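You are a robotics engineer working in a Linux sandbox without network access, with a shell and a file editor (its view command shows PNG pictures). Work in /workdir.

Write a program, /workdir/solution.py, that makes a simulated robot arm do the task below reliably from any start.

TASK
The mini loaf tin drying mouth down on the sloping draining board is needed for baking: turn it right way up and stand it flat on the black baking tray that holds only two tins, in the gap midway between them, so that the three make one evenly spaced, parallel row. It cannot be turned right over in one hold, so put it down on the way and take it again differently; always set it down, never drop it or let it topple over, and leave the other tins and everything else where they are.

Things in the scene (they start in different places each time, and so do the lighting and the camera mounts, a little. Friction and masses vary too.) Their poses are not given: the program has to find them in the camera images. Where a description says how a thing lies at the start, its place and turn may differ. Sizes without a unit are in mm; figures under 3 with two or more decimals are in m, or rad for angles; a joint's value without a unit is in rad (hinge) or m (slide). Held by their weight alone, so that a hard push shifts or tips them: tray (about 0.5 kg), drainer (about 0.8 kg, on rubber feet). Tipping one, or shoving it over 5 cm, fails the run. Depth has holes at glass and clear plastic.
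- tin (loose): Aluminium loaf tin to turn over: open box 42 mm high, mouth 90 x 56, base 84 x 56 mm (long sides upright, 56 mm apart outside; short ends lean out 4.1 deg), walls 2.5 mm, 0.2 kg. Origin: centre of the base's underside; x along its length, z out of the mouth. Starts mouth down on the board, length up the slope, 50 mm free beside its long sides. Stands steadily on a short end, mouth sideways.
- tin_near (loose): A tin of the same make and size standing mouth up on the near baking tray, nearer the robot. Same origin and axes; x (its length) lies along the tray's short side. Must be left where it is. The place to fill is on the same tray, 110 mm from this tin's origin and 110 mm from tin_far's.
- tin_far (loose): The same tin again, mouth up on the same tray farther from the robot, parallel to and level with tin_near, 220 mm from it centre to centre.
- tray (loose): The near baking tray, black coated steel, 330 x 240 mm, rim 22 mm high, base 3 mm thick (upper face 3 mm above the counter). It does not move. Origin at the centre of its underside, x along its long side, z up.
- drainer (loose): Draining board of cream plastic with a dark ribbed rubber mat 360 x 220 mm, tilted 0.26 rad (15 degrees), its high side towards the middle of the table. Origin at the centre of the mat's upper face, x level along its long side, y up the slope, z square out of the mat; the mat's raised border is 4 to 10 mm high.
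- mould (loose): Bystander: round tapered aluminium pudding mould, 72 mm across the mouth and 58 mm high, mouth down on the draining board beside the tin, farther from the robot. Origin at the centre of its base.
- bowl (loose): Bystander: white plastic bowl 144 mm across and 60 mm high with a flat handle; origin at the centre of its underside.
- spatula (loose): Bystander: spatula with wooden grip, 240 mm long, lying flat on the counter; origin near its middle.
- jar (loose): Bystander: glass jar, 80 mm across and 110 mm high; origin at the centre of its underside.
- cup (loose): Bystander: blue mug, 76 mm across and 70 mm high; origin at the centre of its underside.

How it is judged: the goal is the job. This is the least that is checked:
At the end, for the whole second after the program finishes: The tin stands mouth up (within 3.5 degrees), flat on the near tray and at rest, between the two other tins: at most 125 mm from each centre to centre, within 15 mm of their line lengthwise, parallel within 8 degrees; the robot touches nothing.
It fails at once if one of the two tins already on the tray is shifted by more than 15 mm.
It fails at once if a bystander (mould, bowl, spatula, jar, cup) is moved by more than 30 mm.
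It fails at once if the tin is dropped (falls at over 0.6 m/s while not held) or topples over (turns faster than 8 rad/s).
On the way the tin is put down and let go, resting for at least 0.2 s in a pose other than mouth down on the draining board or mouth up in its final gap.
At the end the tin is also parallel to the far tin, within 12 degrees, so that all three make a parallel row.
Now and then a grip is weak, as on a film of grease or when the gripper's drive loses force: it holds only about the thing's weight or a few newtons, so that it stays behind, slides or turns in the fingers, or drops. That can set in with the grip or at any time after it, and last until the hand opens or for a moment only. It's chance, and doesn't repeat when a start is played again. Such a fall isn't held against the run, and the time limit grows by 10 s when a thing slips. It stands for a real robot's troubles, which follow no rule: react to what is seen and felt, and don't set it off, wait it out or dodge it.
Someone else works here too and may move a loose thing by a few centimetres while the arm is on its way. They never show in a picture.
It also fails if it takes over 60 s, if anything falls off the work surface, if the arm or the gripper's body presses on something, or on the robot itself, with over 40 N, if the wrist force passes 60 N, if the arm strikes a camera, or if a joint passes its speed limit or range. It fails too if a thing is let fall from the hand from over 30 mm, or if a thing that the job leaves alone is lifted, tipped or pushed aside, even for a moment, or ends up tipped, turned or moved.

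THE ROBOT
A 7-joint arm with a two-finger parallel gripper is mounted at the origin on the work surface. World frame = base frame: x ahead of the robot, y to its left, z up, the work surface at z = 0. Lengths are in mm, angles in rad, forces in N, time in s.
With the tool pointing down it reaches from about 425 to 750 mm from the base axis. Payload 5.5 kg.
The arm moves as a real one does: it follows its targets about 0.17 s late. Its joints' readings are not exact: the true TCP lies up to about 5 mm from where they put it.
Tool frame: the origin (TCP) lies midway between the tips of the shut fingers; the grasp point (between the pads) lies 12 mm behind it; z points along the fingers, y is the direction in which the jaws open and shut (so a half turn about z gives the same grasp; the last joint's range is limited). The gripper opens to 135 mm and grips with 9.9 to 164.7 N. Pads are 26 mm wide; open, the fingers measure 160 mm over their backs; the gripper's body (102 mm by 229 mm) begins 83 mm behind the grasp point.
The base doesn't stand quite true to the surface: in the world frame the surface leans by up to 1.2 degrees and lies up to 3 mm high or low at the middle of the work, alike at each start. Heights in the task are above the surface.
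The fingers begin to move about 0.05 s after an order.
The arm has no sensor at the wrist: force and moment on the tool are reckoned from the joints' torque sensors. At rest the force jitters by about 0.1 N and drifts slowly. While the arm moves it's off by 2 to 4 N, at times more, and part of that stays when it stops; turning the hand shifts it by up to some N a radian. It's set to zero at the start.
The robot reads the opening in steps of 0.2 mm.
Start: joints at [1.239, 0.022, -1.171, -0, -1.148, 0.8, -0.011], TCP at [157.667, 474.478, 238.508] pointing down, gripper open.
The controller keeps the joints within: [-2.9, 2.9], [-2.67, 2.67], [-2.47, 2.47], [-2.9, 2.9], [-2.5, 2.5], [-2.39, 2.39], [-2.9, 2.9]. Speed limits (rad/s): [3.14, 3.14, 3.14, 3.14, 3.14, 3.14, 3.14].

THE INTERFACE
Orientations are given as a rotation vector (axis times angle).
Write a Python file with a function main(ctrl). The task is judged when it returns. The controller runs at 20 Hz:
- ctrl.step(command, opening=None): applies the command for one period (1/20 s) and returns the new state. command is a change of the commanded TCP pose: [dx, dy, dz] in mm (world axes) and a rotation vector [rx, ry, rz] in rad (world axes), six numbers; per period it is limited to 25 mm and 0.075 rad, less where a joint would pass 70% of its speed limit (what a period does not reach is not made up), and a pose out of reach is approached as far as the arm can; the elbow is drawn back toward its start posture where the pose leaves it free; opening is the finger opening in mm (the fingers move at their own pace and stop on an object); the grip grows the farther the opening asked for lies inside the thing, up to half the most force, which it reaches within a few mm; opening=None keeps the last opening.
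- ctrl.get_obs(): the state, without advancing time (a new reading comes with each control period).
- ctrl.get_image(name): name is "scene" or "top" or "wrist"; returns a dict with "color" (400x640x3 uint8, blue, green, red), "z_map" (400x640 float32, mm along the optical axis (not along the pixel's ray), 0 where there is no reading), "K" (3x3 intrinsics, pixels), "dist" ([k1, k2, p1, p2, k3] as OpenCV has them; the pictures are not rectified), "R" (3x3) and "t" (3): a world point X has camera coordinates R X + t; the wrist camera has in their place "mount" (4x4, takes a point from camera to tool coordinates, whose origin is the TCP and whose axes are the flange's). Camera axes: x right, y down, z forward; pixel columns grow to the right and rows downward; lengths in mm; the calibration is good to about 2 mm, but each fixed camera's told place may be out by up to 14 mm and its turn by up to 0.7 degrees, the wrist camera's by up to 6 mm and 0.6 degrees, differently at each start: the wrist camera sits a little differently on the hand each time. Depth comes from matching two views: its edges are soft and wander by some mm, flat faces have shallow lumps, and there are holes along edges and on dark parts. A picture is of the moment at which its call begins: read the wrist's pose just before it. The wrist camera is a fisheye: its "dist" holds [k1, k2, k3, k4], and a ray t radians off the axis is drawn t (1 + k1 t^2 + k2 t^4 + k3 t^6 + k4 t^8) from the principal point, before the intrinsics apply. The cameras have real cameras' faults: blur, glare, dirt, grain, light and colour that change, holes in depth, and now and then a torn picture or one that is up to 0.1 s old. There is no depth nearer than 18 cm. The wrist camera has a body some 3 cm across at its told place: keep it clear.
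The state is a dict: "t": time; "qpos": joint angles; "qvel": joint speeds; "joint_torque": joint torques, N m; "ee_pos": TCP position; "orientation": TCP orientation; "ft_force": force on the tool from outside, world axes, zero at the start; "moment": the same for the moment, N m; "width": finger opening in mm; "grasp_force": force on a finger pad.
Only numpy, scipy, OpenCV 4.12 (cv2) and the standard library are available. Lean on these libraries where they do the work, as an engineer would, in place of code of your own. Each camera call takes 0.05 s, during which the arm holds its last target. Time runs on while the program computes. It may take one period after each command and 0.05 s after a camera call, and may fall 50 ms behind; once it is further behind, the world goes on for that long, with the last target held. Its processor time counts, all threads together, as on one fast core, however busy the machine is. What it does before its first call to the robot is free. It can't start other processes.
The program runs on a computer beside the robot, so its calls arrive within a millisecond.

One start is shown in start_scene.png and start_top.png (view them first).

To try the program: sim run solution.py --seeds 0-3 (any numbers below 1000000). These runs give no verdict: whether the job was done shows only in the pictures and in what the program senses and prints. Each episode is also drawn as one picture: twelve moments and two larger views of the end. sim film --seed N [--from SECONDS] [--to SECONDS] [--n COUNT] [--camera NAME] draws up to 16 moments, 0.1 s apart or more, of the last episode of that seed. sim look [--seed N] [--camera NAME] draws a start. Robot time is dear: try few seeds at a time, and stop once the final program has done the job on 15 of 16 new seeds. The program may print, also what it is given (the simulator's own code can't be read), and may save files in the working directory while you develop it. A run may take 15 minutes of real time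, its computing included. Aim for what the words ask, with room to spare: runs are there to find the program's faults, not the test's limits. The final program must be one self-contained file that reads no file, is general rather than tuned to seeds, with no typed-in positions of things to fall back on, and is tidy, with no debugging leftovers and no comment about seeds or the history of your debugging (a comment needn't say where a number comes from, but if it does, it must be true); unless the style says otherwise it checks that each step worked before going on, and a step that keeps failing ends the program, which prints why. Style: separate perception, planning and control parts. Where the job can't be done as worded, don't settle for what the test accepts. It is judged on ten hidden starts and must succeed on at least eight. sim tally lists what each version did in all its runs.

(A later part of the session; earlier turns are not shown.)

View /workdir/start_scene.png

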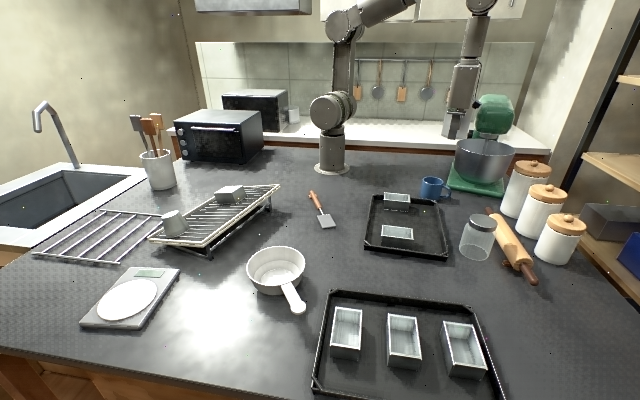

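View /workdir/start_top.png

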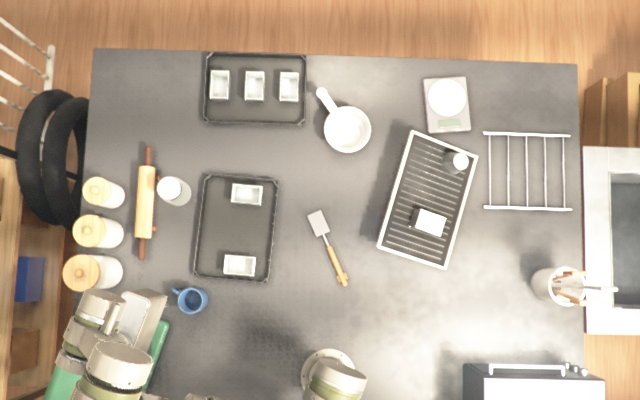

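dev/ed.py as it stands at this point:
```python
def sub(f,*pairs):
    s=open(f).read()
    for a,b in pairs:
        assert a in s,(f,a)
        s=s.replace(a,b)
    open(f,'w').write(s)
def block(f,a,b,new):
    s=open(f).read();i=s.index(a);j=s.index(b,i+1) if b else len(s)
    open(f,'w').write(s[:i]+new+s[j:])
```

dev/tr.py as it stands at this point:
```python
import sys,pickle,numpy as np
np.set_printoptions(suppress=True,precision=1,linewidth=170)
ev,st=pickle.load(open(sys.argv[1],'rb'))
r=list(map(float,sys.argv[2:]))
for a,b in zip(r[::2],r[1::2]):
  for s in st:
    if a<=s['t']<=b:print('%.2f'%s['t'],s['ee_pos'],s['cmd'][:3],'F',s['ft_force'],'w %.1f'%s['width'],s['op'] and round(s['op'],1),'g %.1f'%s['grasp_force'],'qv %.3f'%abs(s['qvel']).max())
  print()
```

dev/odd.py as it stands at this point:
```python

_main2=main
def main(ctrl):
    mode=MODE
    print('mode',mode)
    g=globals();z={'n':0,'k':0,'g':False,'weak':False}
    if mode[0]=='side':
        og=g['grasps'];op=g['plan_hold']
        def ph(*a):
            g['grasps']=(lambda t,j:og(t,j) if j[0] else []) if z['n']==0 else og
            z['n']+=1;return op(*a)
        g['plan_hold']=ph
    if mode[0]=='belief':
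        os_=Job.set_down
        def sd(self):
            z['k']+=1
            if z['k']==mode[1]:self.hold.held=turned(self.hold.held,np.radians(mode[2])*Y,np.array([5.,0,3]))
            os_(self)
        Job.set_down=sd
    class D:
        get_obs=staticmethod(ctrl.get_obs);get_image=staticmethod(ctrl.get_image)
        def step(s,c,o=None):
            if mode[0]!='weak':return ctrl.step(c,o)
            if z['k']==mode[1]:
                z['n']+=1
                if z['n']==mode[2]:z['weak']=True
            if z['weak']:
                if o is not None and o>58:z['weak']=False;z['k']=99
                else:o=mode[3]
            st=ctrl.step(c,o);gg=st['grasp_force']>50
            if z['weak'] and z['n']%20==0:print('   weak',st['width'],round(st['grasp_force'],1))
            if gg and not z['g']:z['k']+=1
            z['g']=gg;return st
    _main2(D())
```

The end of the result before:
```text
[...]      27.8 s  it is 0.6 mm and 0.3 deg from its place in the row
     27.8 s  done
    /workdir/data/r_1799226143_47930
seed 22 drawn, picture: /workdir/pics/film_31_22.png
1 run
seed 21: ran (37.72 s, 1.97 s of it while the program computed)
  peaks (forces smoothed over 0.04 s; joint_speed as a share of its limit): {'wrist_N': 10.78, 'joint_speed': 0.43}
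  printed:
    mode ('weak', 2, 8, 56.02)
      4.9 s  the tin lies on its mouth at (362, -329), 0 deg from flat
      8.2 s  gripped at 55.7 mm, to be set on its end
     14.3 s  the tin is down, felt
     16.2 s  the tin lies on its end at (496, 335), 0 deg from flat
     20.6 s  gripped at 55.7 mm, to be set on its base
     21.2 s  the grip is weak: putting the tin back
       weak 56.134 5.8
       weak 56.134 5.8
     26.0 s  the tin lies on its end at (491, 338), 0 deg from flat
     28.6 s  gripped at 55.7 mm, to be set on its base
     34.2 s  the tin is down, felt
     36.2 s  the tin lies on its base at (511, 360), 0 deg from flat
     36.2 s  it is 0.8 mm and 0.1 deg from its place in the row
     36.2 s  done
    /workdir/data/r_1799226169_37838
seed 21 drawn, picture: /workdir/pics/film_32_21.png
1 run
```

```bash
cd /workdir; python3 - <<'E'
import sys;sys.path.insert(0,'dev')
from ed import *
sub('dev/odd.py',("else:o=mode[3]","else:\n                    z['o']=z.get('o',mode[3])+float(np.clip((ctrl.get_obs()['grasp_force']-mode[4])*0.004,-.003,.003));o=z['o']"),
("z['n']%20==0","z['n']%10==0"),
("            os_(self)\n","            if z['k']==mode[1]:self.hold.slips=1\n            os_(self)\n"),
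("        Job.set_down=sd\n","""        Job.set_down=sd
        ol=Job.line_up
        def lu(self):
            self.scene.tin=turned(self.scene.tin,.15*self.scene.support(self.scene.tin)[:3,2],self.scene.support(self.scene.tin)[:3,:3]@[28,-22,0]);ol(self)
        Job.line_up=lu
"""))
E
mk(){ (cat dev/rec.py; echo "MODE=$2"; cat dev/odd.py) > dev/odd$1.py; sim run dev/odd$1.py --seeds $1 > dev/odd$1.log 2>&1; cat dev/odd$1.log; }
mk 22 "('weak',2,22,56.028,1.0)" & mk 23 "('belief',1,15)" & wait
```

```text
seed 22: ran (41.25 s, 2.65 s of it while the program computed)
  peaks (forces smoothed over 0.04 s; joint_speed as a share of its limit): {'wrist_N': 9.34, 'joint_speed': 0.48}
  printed:
    mode ('weak', 2, 22, 56.028, 1.0)
      4.8 s  the tin lies on its mouth at (538, -307), 0 deg from flat
      8.3 s  gripped at 55.7 mm, to be set on its end
     14.0 s  the tin is down, felt
     16.2 s  the tin lies on its end at (557, 239), 0 deg from flat
     20.0 s  gripped at 55.7 mm, to be set on its base
       weak 56.134 3.4
       weak 56.134 2.9
       weak 56.134 2.7
       weak 56.134 0.8
     23.6 s  the tin has slipped by 5 mm and 74 deg
       weak 56.134 0.1
       weak 56.134 0.9
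     25.2 s  the tin has slipped by 33 mm and 2 deg
       weak 56.134 0.8
     26.3 s  the tin is down, seen
       weak 56.134 0.8
     28.3 s  the tin lies on its end at (551, 225), 0 deg from flat
     32.3 s  gripped at 55.7 mm, to be set on its base
     37.8 s  the tin is down, felt
     39.7 s  the tin lies on its base at (559, 238), 0 deg from flat
     39.7 s  it is 1.0 mm and 0.5 deg from its place in the row
     39.7 s  done
    /workdir/data/r_1799226335_47930
seed 22 drawn, picture: /workdir/pics/film_34_22.png
1 run
seed 23: ran (45.07 s, 3.17 s of it while the program computed)
  peaks (forces smoothed over 0.04 s; joint_speed as a share of its limit): {'wrist_N': 9.93, 'joint_speed': 0.39}
  printed:
    mode ('belief', 1, 15)
      4.6 s  the tin lies on its mouth at (438, -222), 0 deg from flat
      6.2 s  the tin is 38 mm from where it was
      9.1 s  gripped at 55.7 mm, to be set on its end
     12.6 s  the tin has slipped by 4 mm and 14 deg
     19.7 s  the tin is down, felt
     21.6 s  the tin lies on its end at (530, 185), 0 deg from flat
     23.2 s  the tin is 31 mm from where it was
     27.0 s  gripped at 55.7 mm, to be set on its base
     27.6 s  the tin has slipped by 24 mm and 3 deg
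     27.6 s  the grip is weak: putting the tin back
     30.8 s  the tin lies on its end at (525, 200), 0 deg from flat
     32.5 s  the tin is 38 mm from where it was
     36.0 s  gripped at 55.7 mm, to be set on its base
     41.6 s  the tin is down, felt
     43.6 s  the tin lies on its base at (536, 212), 0 deg from flat
     43.6 s  it is 1.2 mm and 1.1 deg from its place in the row
     43.6 s  done
    /workdir/data/r_1799226388_16203
seed 23 drawn, picture: /workdir/pics/film_33_23.png
1 run
```

```bash
cd /workdir; sim film --seed 22 --from 21.5 --to 27.5 --n 16 --camera scene;  sim film --seed 23 --from 26 --to 31 --n 8 --camera scene; python3 dev/tr.py data/r_1799226388_16203.pkl 26.6 29.6 | awk 'NR%2'
```

```text
picture: /workdir/pics/part_0_22.png
picture: /workdir/pics/part_1_23.png
26.64 [526.  188.2  51.7] [0. 0. 0.] F [-1.4  1.8 -0.4] w 88.0 72.0 g 0.0 qv 0.013
26.74 [526.  188.2  51.8] [0. 0. 0.] F [-1.6  1.7 -0.5] w 76.7 67.5 g 0.0 qv 0.008
26.84 [526.  188.1  51.9] [0. 0. 0.] F [-1.6  1.8 -0.7] w 65.2 54.9 g 0.0 qv 0.004
26.94 [525.9 188.   51.9] [0. 0. 0.] F [-1.3  2.7  0.1] w 55.7 46.0 g 82.1 qv 0.009
27.04 [525.9 188.   51.9] [0. 0. 0.] F [-1.4  2.5 -1.1] w 55.7 46.0 g 82.1 qv 0.004
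27.14 [525.7 187.8  51.9] [ 0.  -0.   3.2] F [-1.3  2.4 -0.8] w 55.9 None g 27.5 qv 0.011
27.24 [525.5 187.7  53.3] [ 0.1 -0.1  6.5] F [-1.1  1.1 -4. ] w 55.9 None g 16.1 qv 0.045
27.34 [525.7 188.2  57.6] [ 0.  -0.   3.2] F [-0.4  0.3 -5.7] w 55.9 None g 15.9 qv 0.089
27.44 [524.9 189.   66.1] [0. 0. 0.] F [-0.7  0.9 -4.3] w 55.9 None g 15.9 qv 0.112
27.54 [525.3 188.5  72.6] [0. 0. 0.] F [-1.5  0.9 -4.2] w 55.9 None g 15.9 qv 0.047
27.64 [526.  187.9  75.5] [0. 0. 0.] F [-1.9  0.8 -4.3] w 55.9 None g 15.9 qv 0.020
28.27 [526.5 187.2  77.7] [-0.   0.  -0.7] F [-1.9  1.2 -4.7] w 55.9 None g 15.9 qv 0.001
28.38 [526.5 187.1  77.7] [-0.   0.  -0.7] F [-1.9  1.2 -4.8] w 55.9 None g 15.9 qv 0.001
28.48 [526.5 187.1  77.7] [-0.   0.  -0.7] F [-1.9  1.  -4.8] w 55.9 None g 15.9 qv 0.001
28.57 [526.5 187.1  77.7] [0. 0. 0.] F [-1.9  1.1 -4.7] w 55.9 None g 15.9 qv 0.001
28.68 [526.5 187.1  77.7] [0. 0. 0.] F [-2.   0.9 -4.7] w 55.9 None g 15.9 qv 0.008
29.27 [526.2 187.3  74.8] [0. 0. 0.] F [-0.7  2.9  7.9] w 55.7 55.4 g 62.8 qv 0.002
29.38 [526.3 187.2  74.7] [0. 0. 0.] F [0.2 1.9 6. ] w 55.9 56.9 g 3.3 qv 0.003
29.48 [526.1 187.2  74.3] [0. 0. 0.] F [-0.9  1.1 -0.8] w 58.1 80.0 g 0.0 qv 0.006
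29.57 [526.5 187.4  74. ] [0. 0. 0.] F [-0.8  1.  -0.8] w 71.4 80.0 g 0.0 qv 0.007
```

View /workdir/pics/part_0_22.png

```bash
cd /workdir; cat solution.py; python3 -m pyflakes solution.py; awk 'length>120' solution.py | wc -l
```

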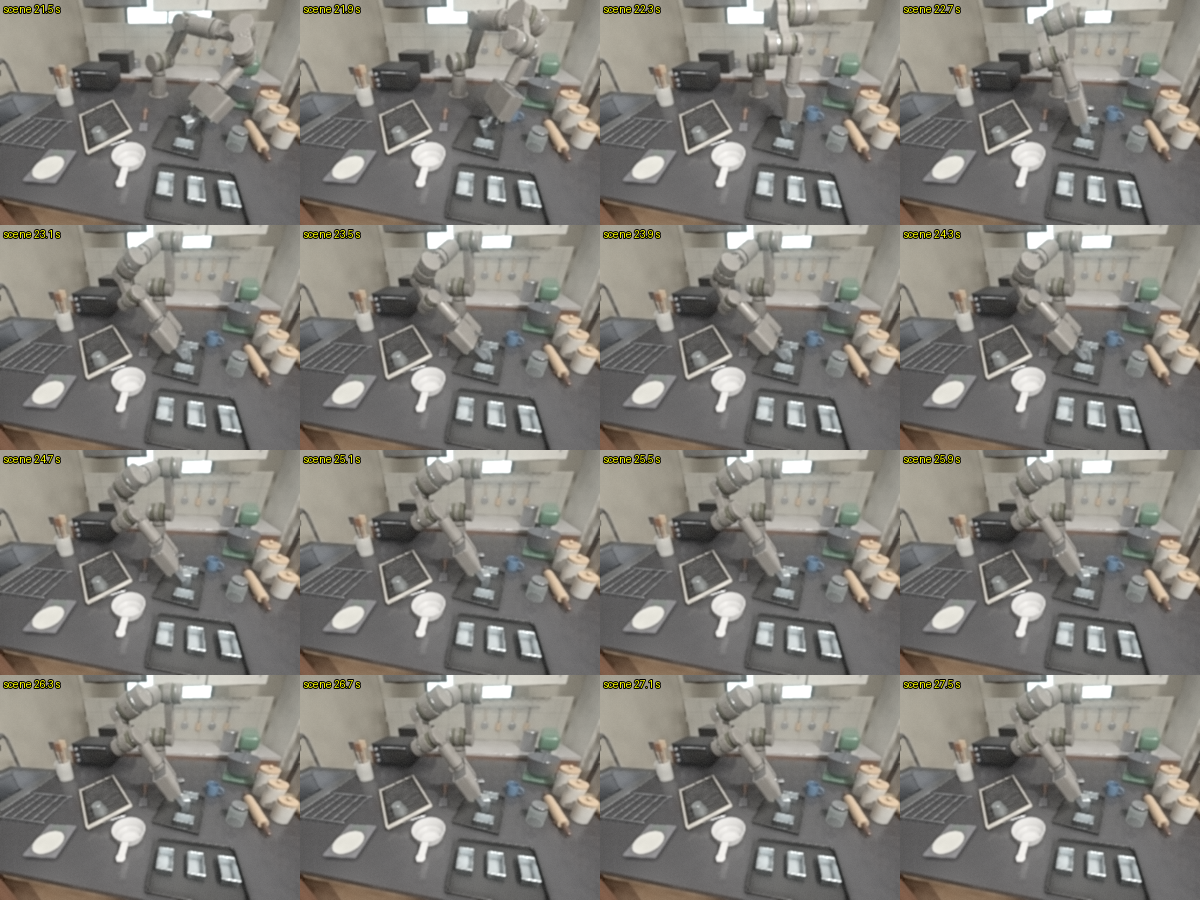

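```text
"""Turn the loaf tin on the draining board right way up and set it between the two tins on the tray.

The tin is gripped across its long sides with the hand leaning one way, stood on a short end in the
tray's gap, gripped again with the hand leaning the other way, and laid down mouth up. Each hold is
planned from the pose the tin is seen in, so the same loop also recovers it after a slip or a fall.

Parts: geometry, perception, planning, control, task. Units are mm, rad, N and s; poses are 4x4.
"""
from dataclasses import dataclass
from functools import cached_property
from itertools import combinations, product

import cv2
import numpy as np
from scipy import ndimage
from scipy.spatial import ConvexHull
from scipy.spatial.transform import Rotation, Slerp

cv2.setNumThreads(1)


class Failure(Exception):
    """The job cannot go on; the message says why."""


# ======================================================================================
# Geometry
# ======================================================================================

X, Y, Z = np.eye(3)

TIN_HEIGHT, TIN_WIDTH, TIN_BASE, TIN_MOUTH, TIN_WALL = 42.0, 56.0, 84.0, 90.0, 2.5
TIN_CENTRE = np.array([0.0, 0.0, TIN_HEIGHT / 2])
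TIN_BALANCE = np.array([0.0, 0.0, 16.0])    # centre of mass of the five walls
ROW_PITCH = 110.0
TRAY_FLOOR = 3.0
GAP_SIZE = (150.0, 200.0)                   # bare floor between the two tins
MAT_SIZE, MAT_TILT = (360.0, 220.0), 0.26

MAX_OPENING = 135.0
GRASP_DEPTH = 12.0                          # grasp point behind the TCP
PAD_HALF, FINGER_THICKNESS = 13.0, 12.5
BODY_FRONT, BODY_HALF = -95.0, (51.0, 114.5)
WRIST_BACK = 415.0                          # last bend of the wrist behind the TCP
ARM_LENGTH = 875.0                          # from the shoulder to that bend, stretched out
SHOULDER = np.array([0.0, 0.0, 279.0])


def pose(rotation=np.eye(3), position=(0.0, 0.0, 0.0)):
    result = np.eye(4)
    result[:3, :3], result[:3, 3] = rotation, position
    return result


def apply(transform, points):
    return points @ transform[:3, :3].T + transform[:3, 3]


def inv(transform):
    return np.linalg.inv(transform)


def shifted(transform, offset):
    return pose(position=offset) @ transform


def turn(rotvec):
    return Rotation.from_rotvec(rotvec).as_matrix()


def unit(vectors):
    return vectors / np.linalg.norm(vectors, axis=-1, keepdims=True)


def angle_between(a, b):
    return np.arccos(np.clip(a @ b, -1.0, 1.0))


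def frame(origin, normal, along=X):
    """Frame with z along `normal` and x as near to `along` as it can be."""
    side = unit(np.cross(normal, along))
    return pose(np.c_[np.cross(side, normal), side, normal], origin)


def lattice(*axes):
    return np.stack(np.meshgrid(*axes, indexing="ij"), axis=-1).reshape(-1, len(axes))


def span(low, high, step):
    return np.linspace(low, high, int(np.ceil((high - low) / step)) + 1)


def pose_gap(a, b):
    """Distance between the origins of two poses and the angle between their axes."""
    return np.linalg.norm(a[:3, 3] - b[:3, 3]), Rotation.from_matrix(a[:3, :3].T @ b[:3, :3]).magnitude()


def turned(tin, rotvec, offset=0.0):
    """The tin's pose turned about its centre and then shifted."""
    centre = apply(tin, TIN_CENTRE)
    return pose(turn(rotvec), centre + offset) @ shifted(tin, -centre)


class Tin:
    """The tin's shape, with sample points on its faces and edges."""

    FLARE = np.arctan((TIN_MOUTH - TIN_BASE) / 2 / TIN_HEIGHT)
    END = np.array([np.cos(FLARE), 0.0, -np.sin(FLARE)])
    # Outward normals of the faces it can rest on.
    FACES = {"base": [-Z], "mouth": [Z], "end": [END, END * (-1, 1, 1)], "side": [Y, -Y]}

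    def __init__(self, spacing):
        normals = np.array(sum(self.FACES.values(), []))
        outer = self.corners()
        inner = self.corners(TIN_WALL)
        offsets = (outer @ normals.T).max(axis=0)
        members = [np.flatnonzero(abs(outer @ n - d) < 1e-6) for n, d in zip(normals, offsets)]
        faces, edges = [], []
        for normal, quad in zip(normals, members):
            if normal[2] < 1:
                faces += [(p, normal, 0) for p in self._fill(outer[quad], spacing)]
                faces += [(p, -normal, 1) for p in self._fill(inner[quad], spacing)]
        for i, j in combinations(range(len(normals)), 2):
            shared = np.intersect1d(members[i], members[j])
            if len(shared) == 2:
                a, b = outer[shared]
                edges += [(a + s * (b - a), unit(b - a), normals[i], normals[j])
                          for s in self._steps(b - a, 0.6 * spacing)]
        self.face_points, self.face_normals, self.inside = map(np.array, zip(*faces))
        self.edge_points, self.edge_directions, *self.edge_normals = map(np.array, zip(*edges))

    @staticmethod
    def _steps(side, spacing):
        count = round(np.linalg.norm(side) / spacing)
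        return (np.arange(count) + 0.5) / count

    @classmethod
    def _fill(cls, quad, spacing):
        a, b, c, d = quad
        return [(1 - s) * (a + t * (c - a)) + s * (b + t * (d - b))
                for s in cls._steps(b - a, spacing) for t in cls._steps(c - a, spacing)]

    @staticmethod
    def corners(inset=0.0):
        return np.array([(sx * (length / 2 - inset), sy * (TIN_WIDTH / 2 - inset), z)
                         for z, length in ((inset, TIN_BASE), (TIN_HEIGHT, TIN_MOUTH))
                         for sx in (-1, 1) for sy in (-1, 1)])

    def seen_from(self, eye):
        """Face points with normals, and edge points with directions, in sight from `eye` (tin frame)."""
        sight = eye - self.face_points
        facing = np.sum(unit(sight) * self.face_normals, axis=1) > 0.25
        at_mouth = self.face_points + sight * (TIN_HEIGHT - self.face_points[:, 2:]) / np.maximum(sight[:, 2:], 1e-3)
        through_mouth = np.all(abs(at_mouth[:, :2]) < np.array([TIN_MOUTH, TIN_WIDTH]) / 2 - 2 * TIN_WALL, axis=1)
        faces = facing & (through_mouth | (self.inside == 0))
        sight = eye - self.edge_points
        edges = np.any([np.sum(sight * normals, axis=1) > 0 for normals in self.edge_normals], axis=0)
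        return self.face_points[faces], self.face_normals[faces], self.edge_points[edges], self.edge_directions[edges]

    @classmethod
    def resting(cls, down, along):
        """Pose resting on z = 0, centred over the origin, with normal `down` below and axis `along` on x."""
        rotation = frame(np.zeros(3), -down, along)[:3, :3].T
        centre = rotation @ TIN_CENTRE
        return pose(rotation, (-centre[0], -centre[1], -(cls.corners() @ rotation[2]).min()))

    @classmethod
    def lowest_face(cls, tin, up):
        """Name and normal of the face turned most nearly downward, and how far it is from level."""
        down = -up @ tin[:3, :3]
        tilt, name, normal = min(((angle_between(n, down), name, n) for name, normals in cls.FACES.items()
                                  for n in normals), key=lambda entry: entry[0])
        return name, normal, tilt

    @staticmethod
    def contains(tin, points, margin):
        local = apply(inv(tin), points) - TIN_CENTRE
        return np.all(abs(local) < np.array([TIN_MOUTH, TIN_WIDTH, TIN_HEIGHT]) / 2 + margin, axis=-1)

    @staticmethod
    def gap(a, b):
        """Shift and turn between two poses of the tin, whose two ends are alike."""
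        a, b = a @ pose(position=TIN_CENTRE), b @ pose(position=TIN_CENTRE)
        return min(pose_gap(a, b), pose_gap(a, b @ pose(turn(np.pi * Z))), key=lambda gap: gap[1])


COARSE_TIN, FINE_TIN = Tin(11.0), Tin(6.0)


def row_tins(row):
    """Poses of the two tins on the tray; `row` lies on its floor between them, x along the row."""
    return [row @ shifted(Tin.resting(-Z, Y), side * ROW_PITCH * X) for side in (-1, 1)]


# ======================================================================================
# Perception
# ======================================================================================

class Lens:
    """Maps between camera coordinates and pixels."""

    def __init__(self, image):
        self.matrix, self.dist = np.array(image["K"], float), np.array(image["dist"], float)
        self.fisheye = "mount" in image
        rows, columns = image["z_map"].shape
        pixels = lattice(np.arange(rows), np.arange(columns))[:, None, ::-1].astype(np.float32)
        undistort = cv2.fisheye.undistortPoints if self.fisheye else cv2.undistortPoints
        plane = undistort(pixels, self.matrix, self.dist).reshape(rows, columns, 2)
        self.rays = np.dstack([plane, np.ones((rows, columns))]).astype(np.float32)

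    def project(self, x, y, z):
        """Pixel columns and rows; written out because OpenCV also works out unwanted Jacobians."""
        k = self.dist.tolist()
        if self.fisheye:
            radius = np.sqrt(x * x + y * y) + 1e-6
            angle = np.arctan2(radius, z)
            s = angle * angle
            scale = angle * (1 + s * (k[0] + s * (k[1] + s * (k[2] + s * k[3])))) / radius
            x, y = x * scale, y * scale
        else:
            x, y = x / z, y / z
            s = x * x + y * y
            scale = 1 + s * (k[0] + s * (k[1] + s * k[4]))
            x, y = (x * scale + 2 * k[2] * x * y + k[3] * (s + 2 * x * x),
                    y * scale + 2 * k[3] * x * y + k[2] * (s + 2 * y * y))
        (fx, _, cx), (_, fy, cy) = self.matrix[:2].tolist()
        return fx * x + cx, fy * y + cy


class View:
    """Three pictures from one standpoint, merged by their median against grain, tears and holes."""

    EDGE_BINS = 8
    FULL_EDGE = 9.0     # grey levels per pixel that count as a certain edge

    def __init__(self, images, lens, camera):
        self.lens, self.camera = lens, camera
        self.grey = self._median([cv2.cvtColor(i["color"], cv2.COLOR_BGR2GRAY) for i in images]).astype(np.float32)
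        depths = [np.asarray(i["z_map"], np.float32) for i in images]
        depth = self._median(depths)
        self.depth = np.where(depth > 0, depth, np.max(depths, axis=0))
        self.clear = np.ones(self.depth.shape, bool)
        self.clear[[0, -1]] = self.clear[:, [0, -1]] = False
        self._edges = {}

    @staticmethod
    def _median(three):
        a, b, c = three
        return np.maximum(np.minimum(a, b), np.minimum(np.maximum(a, b), c))

    def hide(self, hidden):
        self.clear &= ~hidden
        self.depth[hidden] = 0

    def move(self, offset):
        self.camera = shifted(self.camera, offset)
        for stale in ("points", "cloud"):
            vars(self).pop(stale, None)

    def pixels(self, points):
        return self.lens.project(*np.moveaxis(apply(inv(self.camera), points), -1, 0))

    def index(self, u, v):
        """Flat index of the nearest pixel; places outside the picture fall on its border."""
        rows, columns = self.depth.shape
        return np.clip(v + 0.5, 0, rows - 1).astype(np.int32) * columns + np.clip(u + 0.5, 0, columns - 1).astype(np.int32)

    def coarseness(self, point):
        """How much the tolerances of a fit grow with the size of a pixel at `point`."""
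        return max(1.0, np.linalg.norm(point - self.camera[:3, 3]) / self.lens.matrix[1, 1] / 1.9)

    def hide_box(self, corners):
        mask = np.zeros(self.depth.shape, np.uint8)
        cv2.fillConvexPoly(mask, cv2.convexHull(np.column_stack(self.pixels(corners)).round().astype(np.int32)), 1)
        self.hide(mask > 0)

    def brightness(self, points):
        u, v = self.pixels(points)
        return cv2.remap(self.smooth, u.astype(np.float32), v.astype(np.float32), cv2.INTER_LINEAR)

    @cached_property
    def smooth(self):
        return cv2.GaussianBlur(self.grey, (0, 0), 0.7)

    @cached_property
    def points(self):
        return cv2.transform(self.lens.rays * self.depth[..., None], self.camera[:3])

    @cached_property
    def cloud(self):
        """Denoised surface points, without those smeared across depth edges."""
        depth = cv2.medianBlur(self.depth, 5)
        known = np.where(depth > 0, depth, np.nan)
        kernel = np.ones((3, 3), np.uint8)
        step = cv2.dilate(depth, kernel) - cv2.erode(np.nan_to_num(known, nan=1e6), kernel)
        solid = (depth > 0) & (self.depth > 0) & (step < 10 * depth / self.lens.matrix[1, 1])
        return apply(self.camera, self.lens.rays[solid] * depth[solid, None])

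    @cached_property
    def _oriented_edges(self):
        gx, gy = (cv2.Sobel(self.smooth, cv2.CV_32F, *order, scale=0.125) for order in ((1, 0), (0, 1)))
        across = [abs(cv2.addWeighted(gx, np.cos(a), gy, np.sin(a), 0))
                  for a in np.arange(self.EDGE_BINS) * np.pi / self.EDGE_BINS]
        gain = 255 / self.FULL_EDGE
        return [cv2.addWeighted(g, gain, across[k - self.EDGE_BINS // 2], -gain, 0, dtype=cv2.CV_8U)
                for k, g in enumerate(across)]

    def edges(self, radius):
        """Per direction and pixel, the strength (0 to 255) of the best edge within `radius` pixels."""
        if radius not in self._edges:
            kernel = np.ones((2 * radius + 1,) * 2, np.uint8)
            self._edges[radius] = np.stack([cv2.dilate(e, kernel).ravel() for e in self._oriented_edges])
        return self._edges[radius]


class Cameras:
    """Takes views; the wrist camera's place on the hand is corrected from its sight of the fingers."""

    # On the body's front plane the view ends at this tool x: between the fingers, and beside them.
    SHADOW_BETWEEN, SHADOW_BESIDE = 24.0, 31.0

    def __init__(self, ctrl):
        self.ctrl, self.lenses = ctrl, {}
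        self.mount = self.front_x = None

    def _take(self, name):
        images = [self.ctrl.get_image(name) for _ in range(3)]
        if name not in self.lenses:
            self.lenses[name] = Lens(images[0])
        return images, self.lenses[name]

    def _hand(self):
        state = self.ctrl.get_obs()
        return pose(turn(state["orientation"]), state["ee_pos"]), state["width"]

    @staticmethod
    def _finger(side, opening, margin):
        return lattice((-PAD_HALF - margin, PAD_HALF + margin),
                       side * (opening / 2 + np.array([-margin, FINGER_THICKNESS + margin])), (BODY_FRONT, margin))

    def fixed(self, name):
        images, lens = self._take(name)
        return View(images, lens, inv(pose(images[0]["R"], images[0]["t"])))

    def wrist(self, holding=False):
        """The wrist camera's view without the hand; the fingers never hide a tin held between them."""
        tool, opening = self._hand()
        images, lens = self._take("wrist")
        if self.mount is None:
            self._calibrate(View(images, lens, np.array(images[0]["mount"], float)), opening)
        view = View(images, lens, tool @ self.mount)
        view.hide(self.front_x < (self.SHADOW_BETWEEN if holding else self.SHADOW_BESIDE))
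        for side in () if holding else (-1, 1):
            view.hide_box(apply(tool, self._finger(side, opening, 3)))
        return view

    def hide_hand(self, view):
< truncated lines 358-1138 >
...        break

    @staticmethod
    def _posture(tool):
        return wrist_azimuth(tool), np.arccos(min(stretch(tool) / ARM_LENGTH, 0.99)), twist(tool)

    def follow(self, poses, pace, opening=None, settle=True):
        """Run along `poses`, which begin at the present target."""
        poses = np.array(poses)
        positions, rotations = poses[:, :3, 3], Rotation.from_matrix(poses[:, :3, :3])
        durations = np.max([np.linalg.norm(np.diff(positions, axis=0), axis=1) / pace.speed,
                            (rotations[1:] * rotations[:-1].inv()).magnitude() / pace.turn_rate,
                            *(abs(np.diff([self._posture(p) for p in poses], axis=0)) / POSTURE_RATES).T], axis=0)
        times = np.r_[0, np.cumsum(durations + 1e-6)]
        progress = np.cumsum(np.convolve(np.ones(int(times[-1] / PERIOD) + 1), np.ones(pace.ramp)))
        ticks = np.minimum(progress / progress[-1], 1) * times[-1]
        path = zip(Slerp(times, rotations)(ticks).as_matrix(),
                   np.column_stack([np.interp(ticks, times, axis) for axis in positions.T]))
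        trail, rest = [self.tool], self.force
        for rotation, position in path:
            self.step(pose(rotation, position), opening)
            trail.append(self.tool)
            if np.linalg.norm(self.force - rest) > pace.force_limit:
                self._withdraw(trail[max(0, len(trail) - 5)])
                raise Blocked("the hand met something on its way")
        if settle:
            self.settle()
            self._make_up()

    def move(self, goal, pace, **options):
        self.follow([self.target, goal], pace, **options)

    def _withdraw(self, goal):
        distance, angle = pose_gap(self.target, goal)
        for target in between(self.target, goal, 2 + int(max(distance / 24, angle / 0.06)))[1:]:
            self.step(target)
        self.settle()

    def _make_up(self):
        """Make up for motion that the controller cut short."""
        distance, angle = pose_gap(self.tool, self.target)
        if self.hurried or distance > 7 or angle > 0.02:
            for _ in range(6):
                self.step()
            goal, self.target, self.hurried = self.target, self.tool, False
            self.move(goal, APPROACH, settle=False)
            self.settle()
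            if pose_gap(self.tool, goal)[0] > 15:
                self.target = self.tool
                raise Blocked("the hand does not reach its goal")

    def grip(self, width):
        """Close on the tin and check that the fingers stop at about its `width`."""
        for count in range(25):
            before = self.opening
            self.step(opening=max(width - 10, self.opening - 16))
            if count > 3 and abs(self.opening - before) < 0.3:
                break
        self.step(opening=width - 10)
        if abs(self.opening - width) > 5:
            raise Dropped(f"the fingers stopped at {self.opening:.0f} mm, which is not the tin's width")
        self.gripped = self.opening

    def release(self, opening):
        self.gripped = None
        start = self.opening
        for asked in (start - 1.5, start - 0.5, start, start + 1, start + 3):
            self.step(opening=asked)
        for _ in range(15):
            self.step(opening=min(opening, MAX_OPENING))
            if self.opening > min(opening, MAX_OPENING) - 4:
                break

    def touch_down(self, direction, distance, creep=0.5):
        """Creep up to `distance` along `direction` until something carries the tin; say whether it does."""
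        readings = []
        for _ in range(int(distance / creep)):
            self.step(shifted(self.target, creep * direction))
            readings.append(-self.force @ direction)
            if len(readings) > 4 and readings[-1] - np.median(readings[-9:-2]) > 4.0:
                self.step(shifted(self.target, -3 * creep * direction))
                self.settle()
                return True
        self.settle()
        return False


# ======================================================================================
# Task
# ======================================================================================

class Job:
    """Looks, plans and moves, one hold at a time, until the tin stands in the row."""

    MAX_HOLDS = 7
    IN_ROW = (7.0, np.radians(4))       # distance and turn from its place at which the tin is left
    LAST_ADJUSTMENT = 48.0              # later than this, one more hold might not end in time
    SAFE_TILT = np.radians(7)           # from which the tin settles gently when let go
    FIRM_GRIP = 30.0

    def __init__(self, ctrl):
        self.arm, self.cameras = Arm(ctrl), Cameras(ctrl)
        self.scene = Scene(self.cameras, self.arm.tool)
        self.hold = None
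        self.put_down_on_the_way = False

    def say(self, text):
        print(f"{self.arm.state['t']:5.1f} s  {text}")

    def run(self):
        self.find_row()
        self.find_tin_on_drainer()
        holds = 0
        while not self.finished():
            holds += 1
            if holds > self.MAX_HOLDS:
                raise Failure(f"the tin is not in place after {self.MAX_HOLDS} holds")
            try:
                self.line_up()
                if self.pick_up():
                    self.set_down()
                self.let_go()
            except (Dropped, Blocked) as trouble:
                self.say(trouble)
                self.recover()

    def finished(self):
        scene = self.scene
        support = scene.support(scene.tin)
        face, _, tilt = Tin.lowest_face(scene.tin, support[:3, 2])
        x, y, _ = apply(scene.tin, TIN_CENTRE)
        self.say(f"the tin lies on its {face} at ({x:.0f}, {y:.0f}), {np.degrees(tilt):.0f} deg from flat")
        error = row_error(scene.tin, scene.row)
        if error is None:
            self.put_down_on_the_way |= not (face == "mouth" and support is scene.drainer)
            return False
        self.say(f"it is {error[0]:.1f} mm and {np.degrees(error[1]):.1f} deg from its place in the row")
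        if all(np.less(error, self.IN_ROW)):
            return self.put_down_on_the_way
        if self.arm.state["t"] > self.LAST_ADJUSTMENT and all(np.less(error, np.multiply(2, self.IN_ROW))):
            raise Failure("no time is left to set it any straighter")
        return False

    # ---- looking ----

    def go(self, goal, opening=None, held=None):
        clearance = Clearance(self.scene.obstacles(with_tin=held is None))
        route = clearance.route(self.arm.target, goal, opening or self.arm.opening, held)
        self.arm.follow(route, TRAVEL if held is None else CARRY, opening)

    def views_of(self, target, along, count):
        """Wrist views of a place from one standpoint after another."""
        for standpoint in look_poses(target, along, self.arm.tool)[:count]:
            self.go(standpoint)
            yield self.cameras.wrist()

    def find_row(self):
        row, start = self.scene.row, self.arm.target
        away = unit((row[:3, 3] - start[:3, 3]) * (1, 1, 0))
        self.arm.move(shifted(start, 130 * away), TRAVEL, settle=False)
        if not any(self.scene.measure_row(view) for view in self.views_of(row[:3, 3], row[:3, 0], 3)):
            raise Failure("the wrist camera does not confirm the two tins on the tray")

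    def find_tin_on_drainer(self):
        drainer = self.scene.drainer
        if not any(self.scene.find_tin_on_mat(view) for view in self.views_of(drainer[:3, 3], drainer[:3, 0], 3)):
            raise Failure("no tin is seen on the draining board")

    def find_tin_near(self, place):
        """Search for the tin around `place`, then over the drainer, the tray and the counter between."""
        scene = self.scene
        scene.tin = None
        tray, drainer = scene.row[:3, 3], scene.drainer[:3, 3]
        middle = (tray + drainer) / 2
        for x, y, _ in (place, middle, drainer, tray, middle - 200 * X, middle + 180 * X):
            target = np.array([x, y, scene.support(pose(position=(x, y, 150)))[2, 3] + 20])
            if any(scene.find_lost_tin(view, target) for view in self.views_of(target, scene.row[:3, 0], 1)):
                return
        raise Failure("the tin is nowhere to be seen")

    def look_at_tin(self, expected):
        """Find the tin at rest, where it is expected if it is still there."""
        view = self.cameras.wrist()
        if self.scene.over_gap(expected):
            self.scene.track_row(view)
        if not self.scene.track_tin(view, expected):
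            self.say("the tin is not where it should be")
            self.find_tin_near(apply(expected, TIN_CENTRE))

    @property
    def carried(self):
        return self.arm.tool @ self.hold.held

    def slipped(self):
        """Look at the tin in the fingers, and take note if it has slipped."""
        tool = self.arm.tool
        tin = self.scene.held_tin(tool, self.carried)
        if tin is not None:
            distance, angle = Tin.gap(tin, self.carried)
            self.say(f"the tin has slipped by {distance:.0f} mm and {np.degrees(angle):.0f} deg")
            self.hold.held = inv(tool) @ tin
            self.hold.slips += 1
        return tin is not None

    # ---- one hold ----

    def line_up(self):
        """Plan a hold and bring the open hand before the tin, until a last look finds it unmoved."""
        for _ in range(5):
            expected = self.scene.tin
            self.hold = plan_hold(self.scene, self.arm.tool, self.put_down_on_the_way)
            if self.hold is None:
                raise Failure("the tin lies where the hand cannot take it without touching something")
            self.go(backed(expected @ inv(self.hold.held)), self.hold.opening)
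            standpoint = self.arm.target
            self.look_at_tin(expected)
            distance, angle = pose_gap(self.scene.tin, expected)
            if self.arm.target is standpoint and distance < 12 and angle < 0.15:
                return
            self.say(f"the tin is {Tin.gap(self.scene.tin, expected)[0]:.0f} mm from where it was")
        raise Failure("the tin is never where it was last seen")

    def pick_up(self):
        """Grip and lift the tin; say whether it is carried, for a slipping tin is put straight back."""
        arm, hold, source = self.arm, self.hold, self.scene.tin
        grasp, support = source @ inv(hold.held), self.scene.support(source)
        arm.follow([arm.target, backed(grasp, 0.7 * STANDOFF), grasp], APPROACH)
        arm.grip(hold.width)
        hold.held = inv(arm.tool) @ source
        hold.held[1, 3] -= apply(hold.held, TIN_CENTRE)[1]
        self.say(f"gripped at {arm.opening:.1f} mm, to be set on its {hold.placement.face}")
        arm.move(shifted(grasp, HOVER * support[:3, 2]), LEAVE)
        if self.slipped() or arm.state["grasp_force"] < self.FIRM_GRIP:
            return not self.put_back(source, support)
        return True

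    def put_back(self, source, support):
        """Lower a tin that slips as it is lifted; say whether it lies as before and can be let go."""
        def askew():
            return Tin.gap(self.carried, source)[1] > self.SAFE_TILT

        if askew() and self.scene.over_gap(source):
            return False
        self.say("the grip is weak: putting the tin back")
        lifted = self.arm.target
        distance = HOVER + 1 if askew() else min(HOVER + 1, height_over(support, self.carried) + 6)
        felt = self.arm.touch_down(-support[:3, 2], distance, creep=0.7)
        self.slipped()
        if felt and askew():
            self.say("the grip holds again, with the tin askew: carrying on")
            self.arm.move(lifted, LEAVE)
            return False
        return True

    def set_down(self):
        """Carry the tin to the gap and lower it until it lies flat on the tray."""
        for _ in range(4):
            try:
                self.bring_to_gap()
                if self.lower():
                    return
            except Blocked as trouble:
                self.say(trouble)
            self.arm.move(shifted(self.arm.target, HOVER * Z), LEAVE)
            self.slipped()
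        raise Failure("the tin will not come to lie flat on the tray")

    def bring_to_gap(self):
        """Hold the tin level just over its place, or, if it will not follow the hand, as it hangs."""
        hold = self.hold
        while True:
            if hold.slips:
                placement = plan_placement(hold.held, hold.width, self.scene, self.arm.tool, self.put_down_on_the_way)
                if placement is None and self.scene.over_gap(self.carried):
                    return
                hold.placement = placement or hold.placement
                if not np.isfinite(strain(self.placing_pose(HOVER))):
                    raise Failure("the tin cannot be set down the way it now sits in the fingers")
            self.go(self.placing_pose(HOVER), held=hold.held)
            if not self.slipped():
                self.arm.move(self.placing_pose(7), APPROACH)
                return
            if hold.slips > 1:
                return

    def placing_pose(self, height):
        return self.scene.row @ shifted(self.hold.placement.tin, height * Z) @ inv(self.hold.held)

    def lower(self):
        """Sink until the tray carries the tin; say whether it then lies flat enough to be let go."""
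        arm, scene = self.arm, self.scene
        up = scene.row[:3, 2]
        for _ in range(3):
            limit = descent_limit(scene, arm.target, arm.target @ self.hold.held, arm.opening)
            free = min(height_over(scene.row, arm.target @ self.hold.held), limit) - 7
            if free > 3:
                arm.move(shifted(arm.target, -free * up), APPROACH)
                limit -= free
            felt = arm.touch_down(-up, limit)
            self.slipped()
            tilt = Tin.lowest_face(self.carried, up)[2]
            if tilt < self.SAFE_TILT and (felt or height_over(scene.row, self.carried) < 2):
                self.say("the tin is down" + (", felt" if felt else ", seen"))
                return True
            if felt or limit < 2:
                break
        return False

    def let_go(self):
        expected = self.carried
        self.arm.release(self.hold.width + RELEASE_ROOM)
        self.arm.move(backed(self.arm.target), LEAVE)
        self.look_at_tin(expected)

    def recover(self):
        """Open the hand, take it clear and find where the tin is now."""
        arm = self.arm
        if arm.gripped is not None:
            raise Failure("the way is blocked while the tin is in the hand")
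        arm.settle()
        place = arm.tool[:3, 3]
        arm.release(max(arm.opening, self.hold.width + RELEASE_ROOM))
        arm.move(backed(arm.target), LEAVE, settle=False)
        self.find_tin_near(place)


def main(ctrl):
    try:
        job = Job(ctrl)
        job.run()
        job.say("done")
    except (Failure, Blocked) as failure:
        print(f"stopped: {failure}")
4
```

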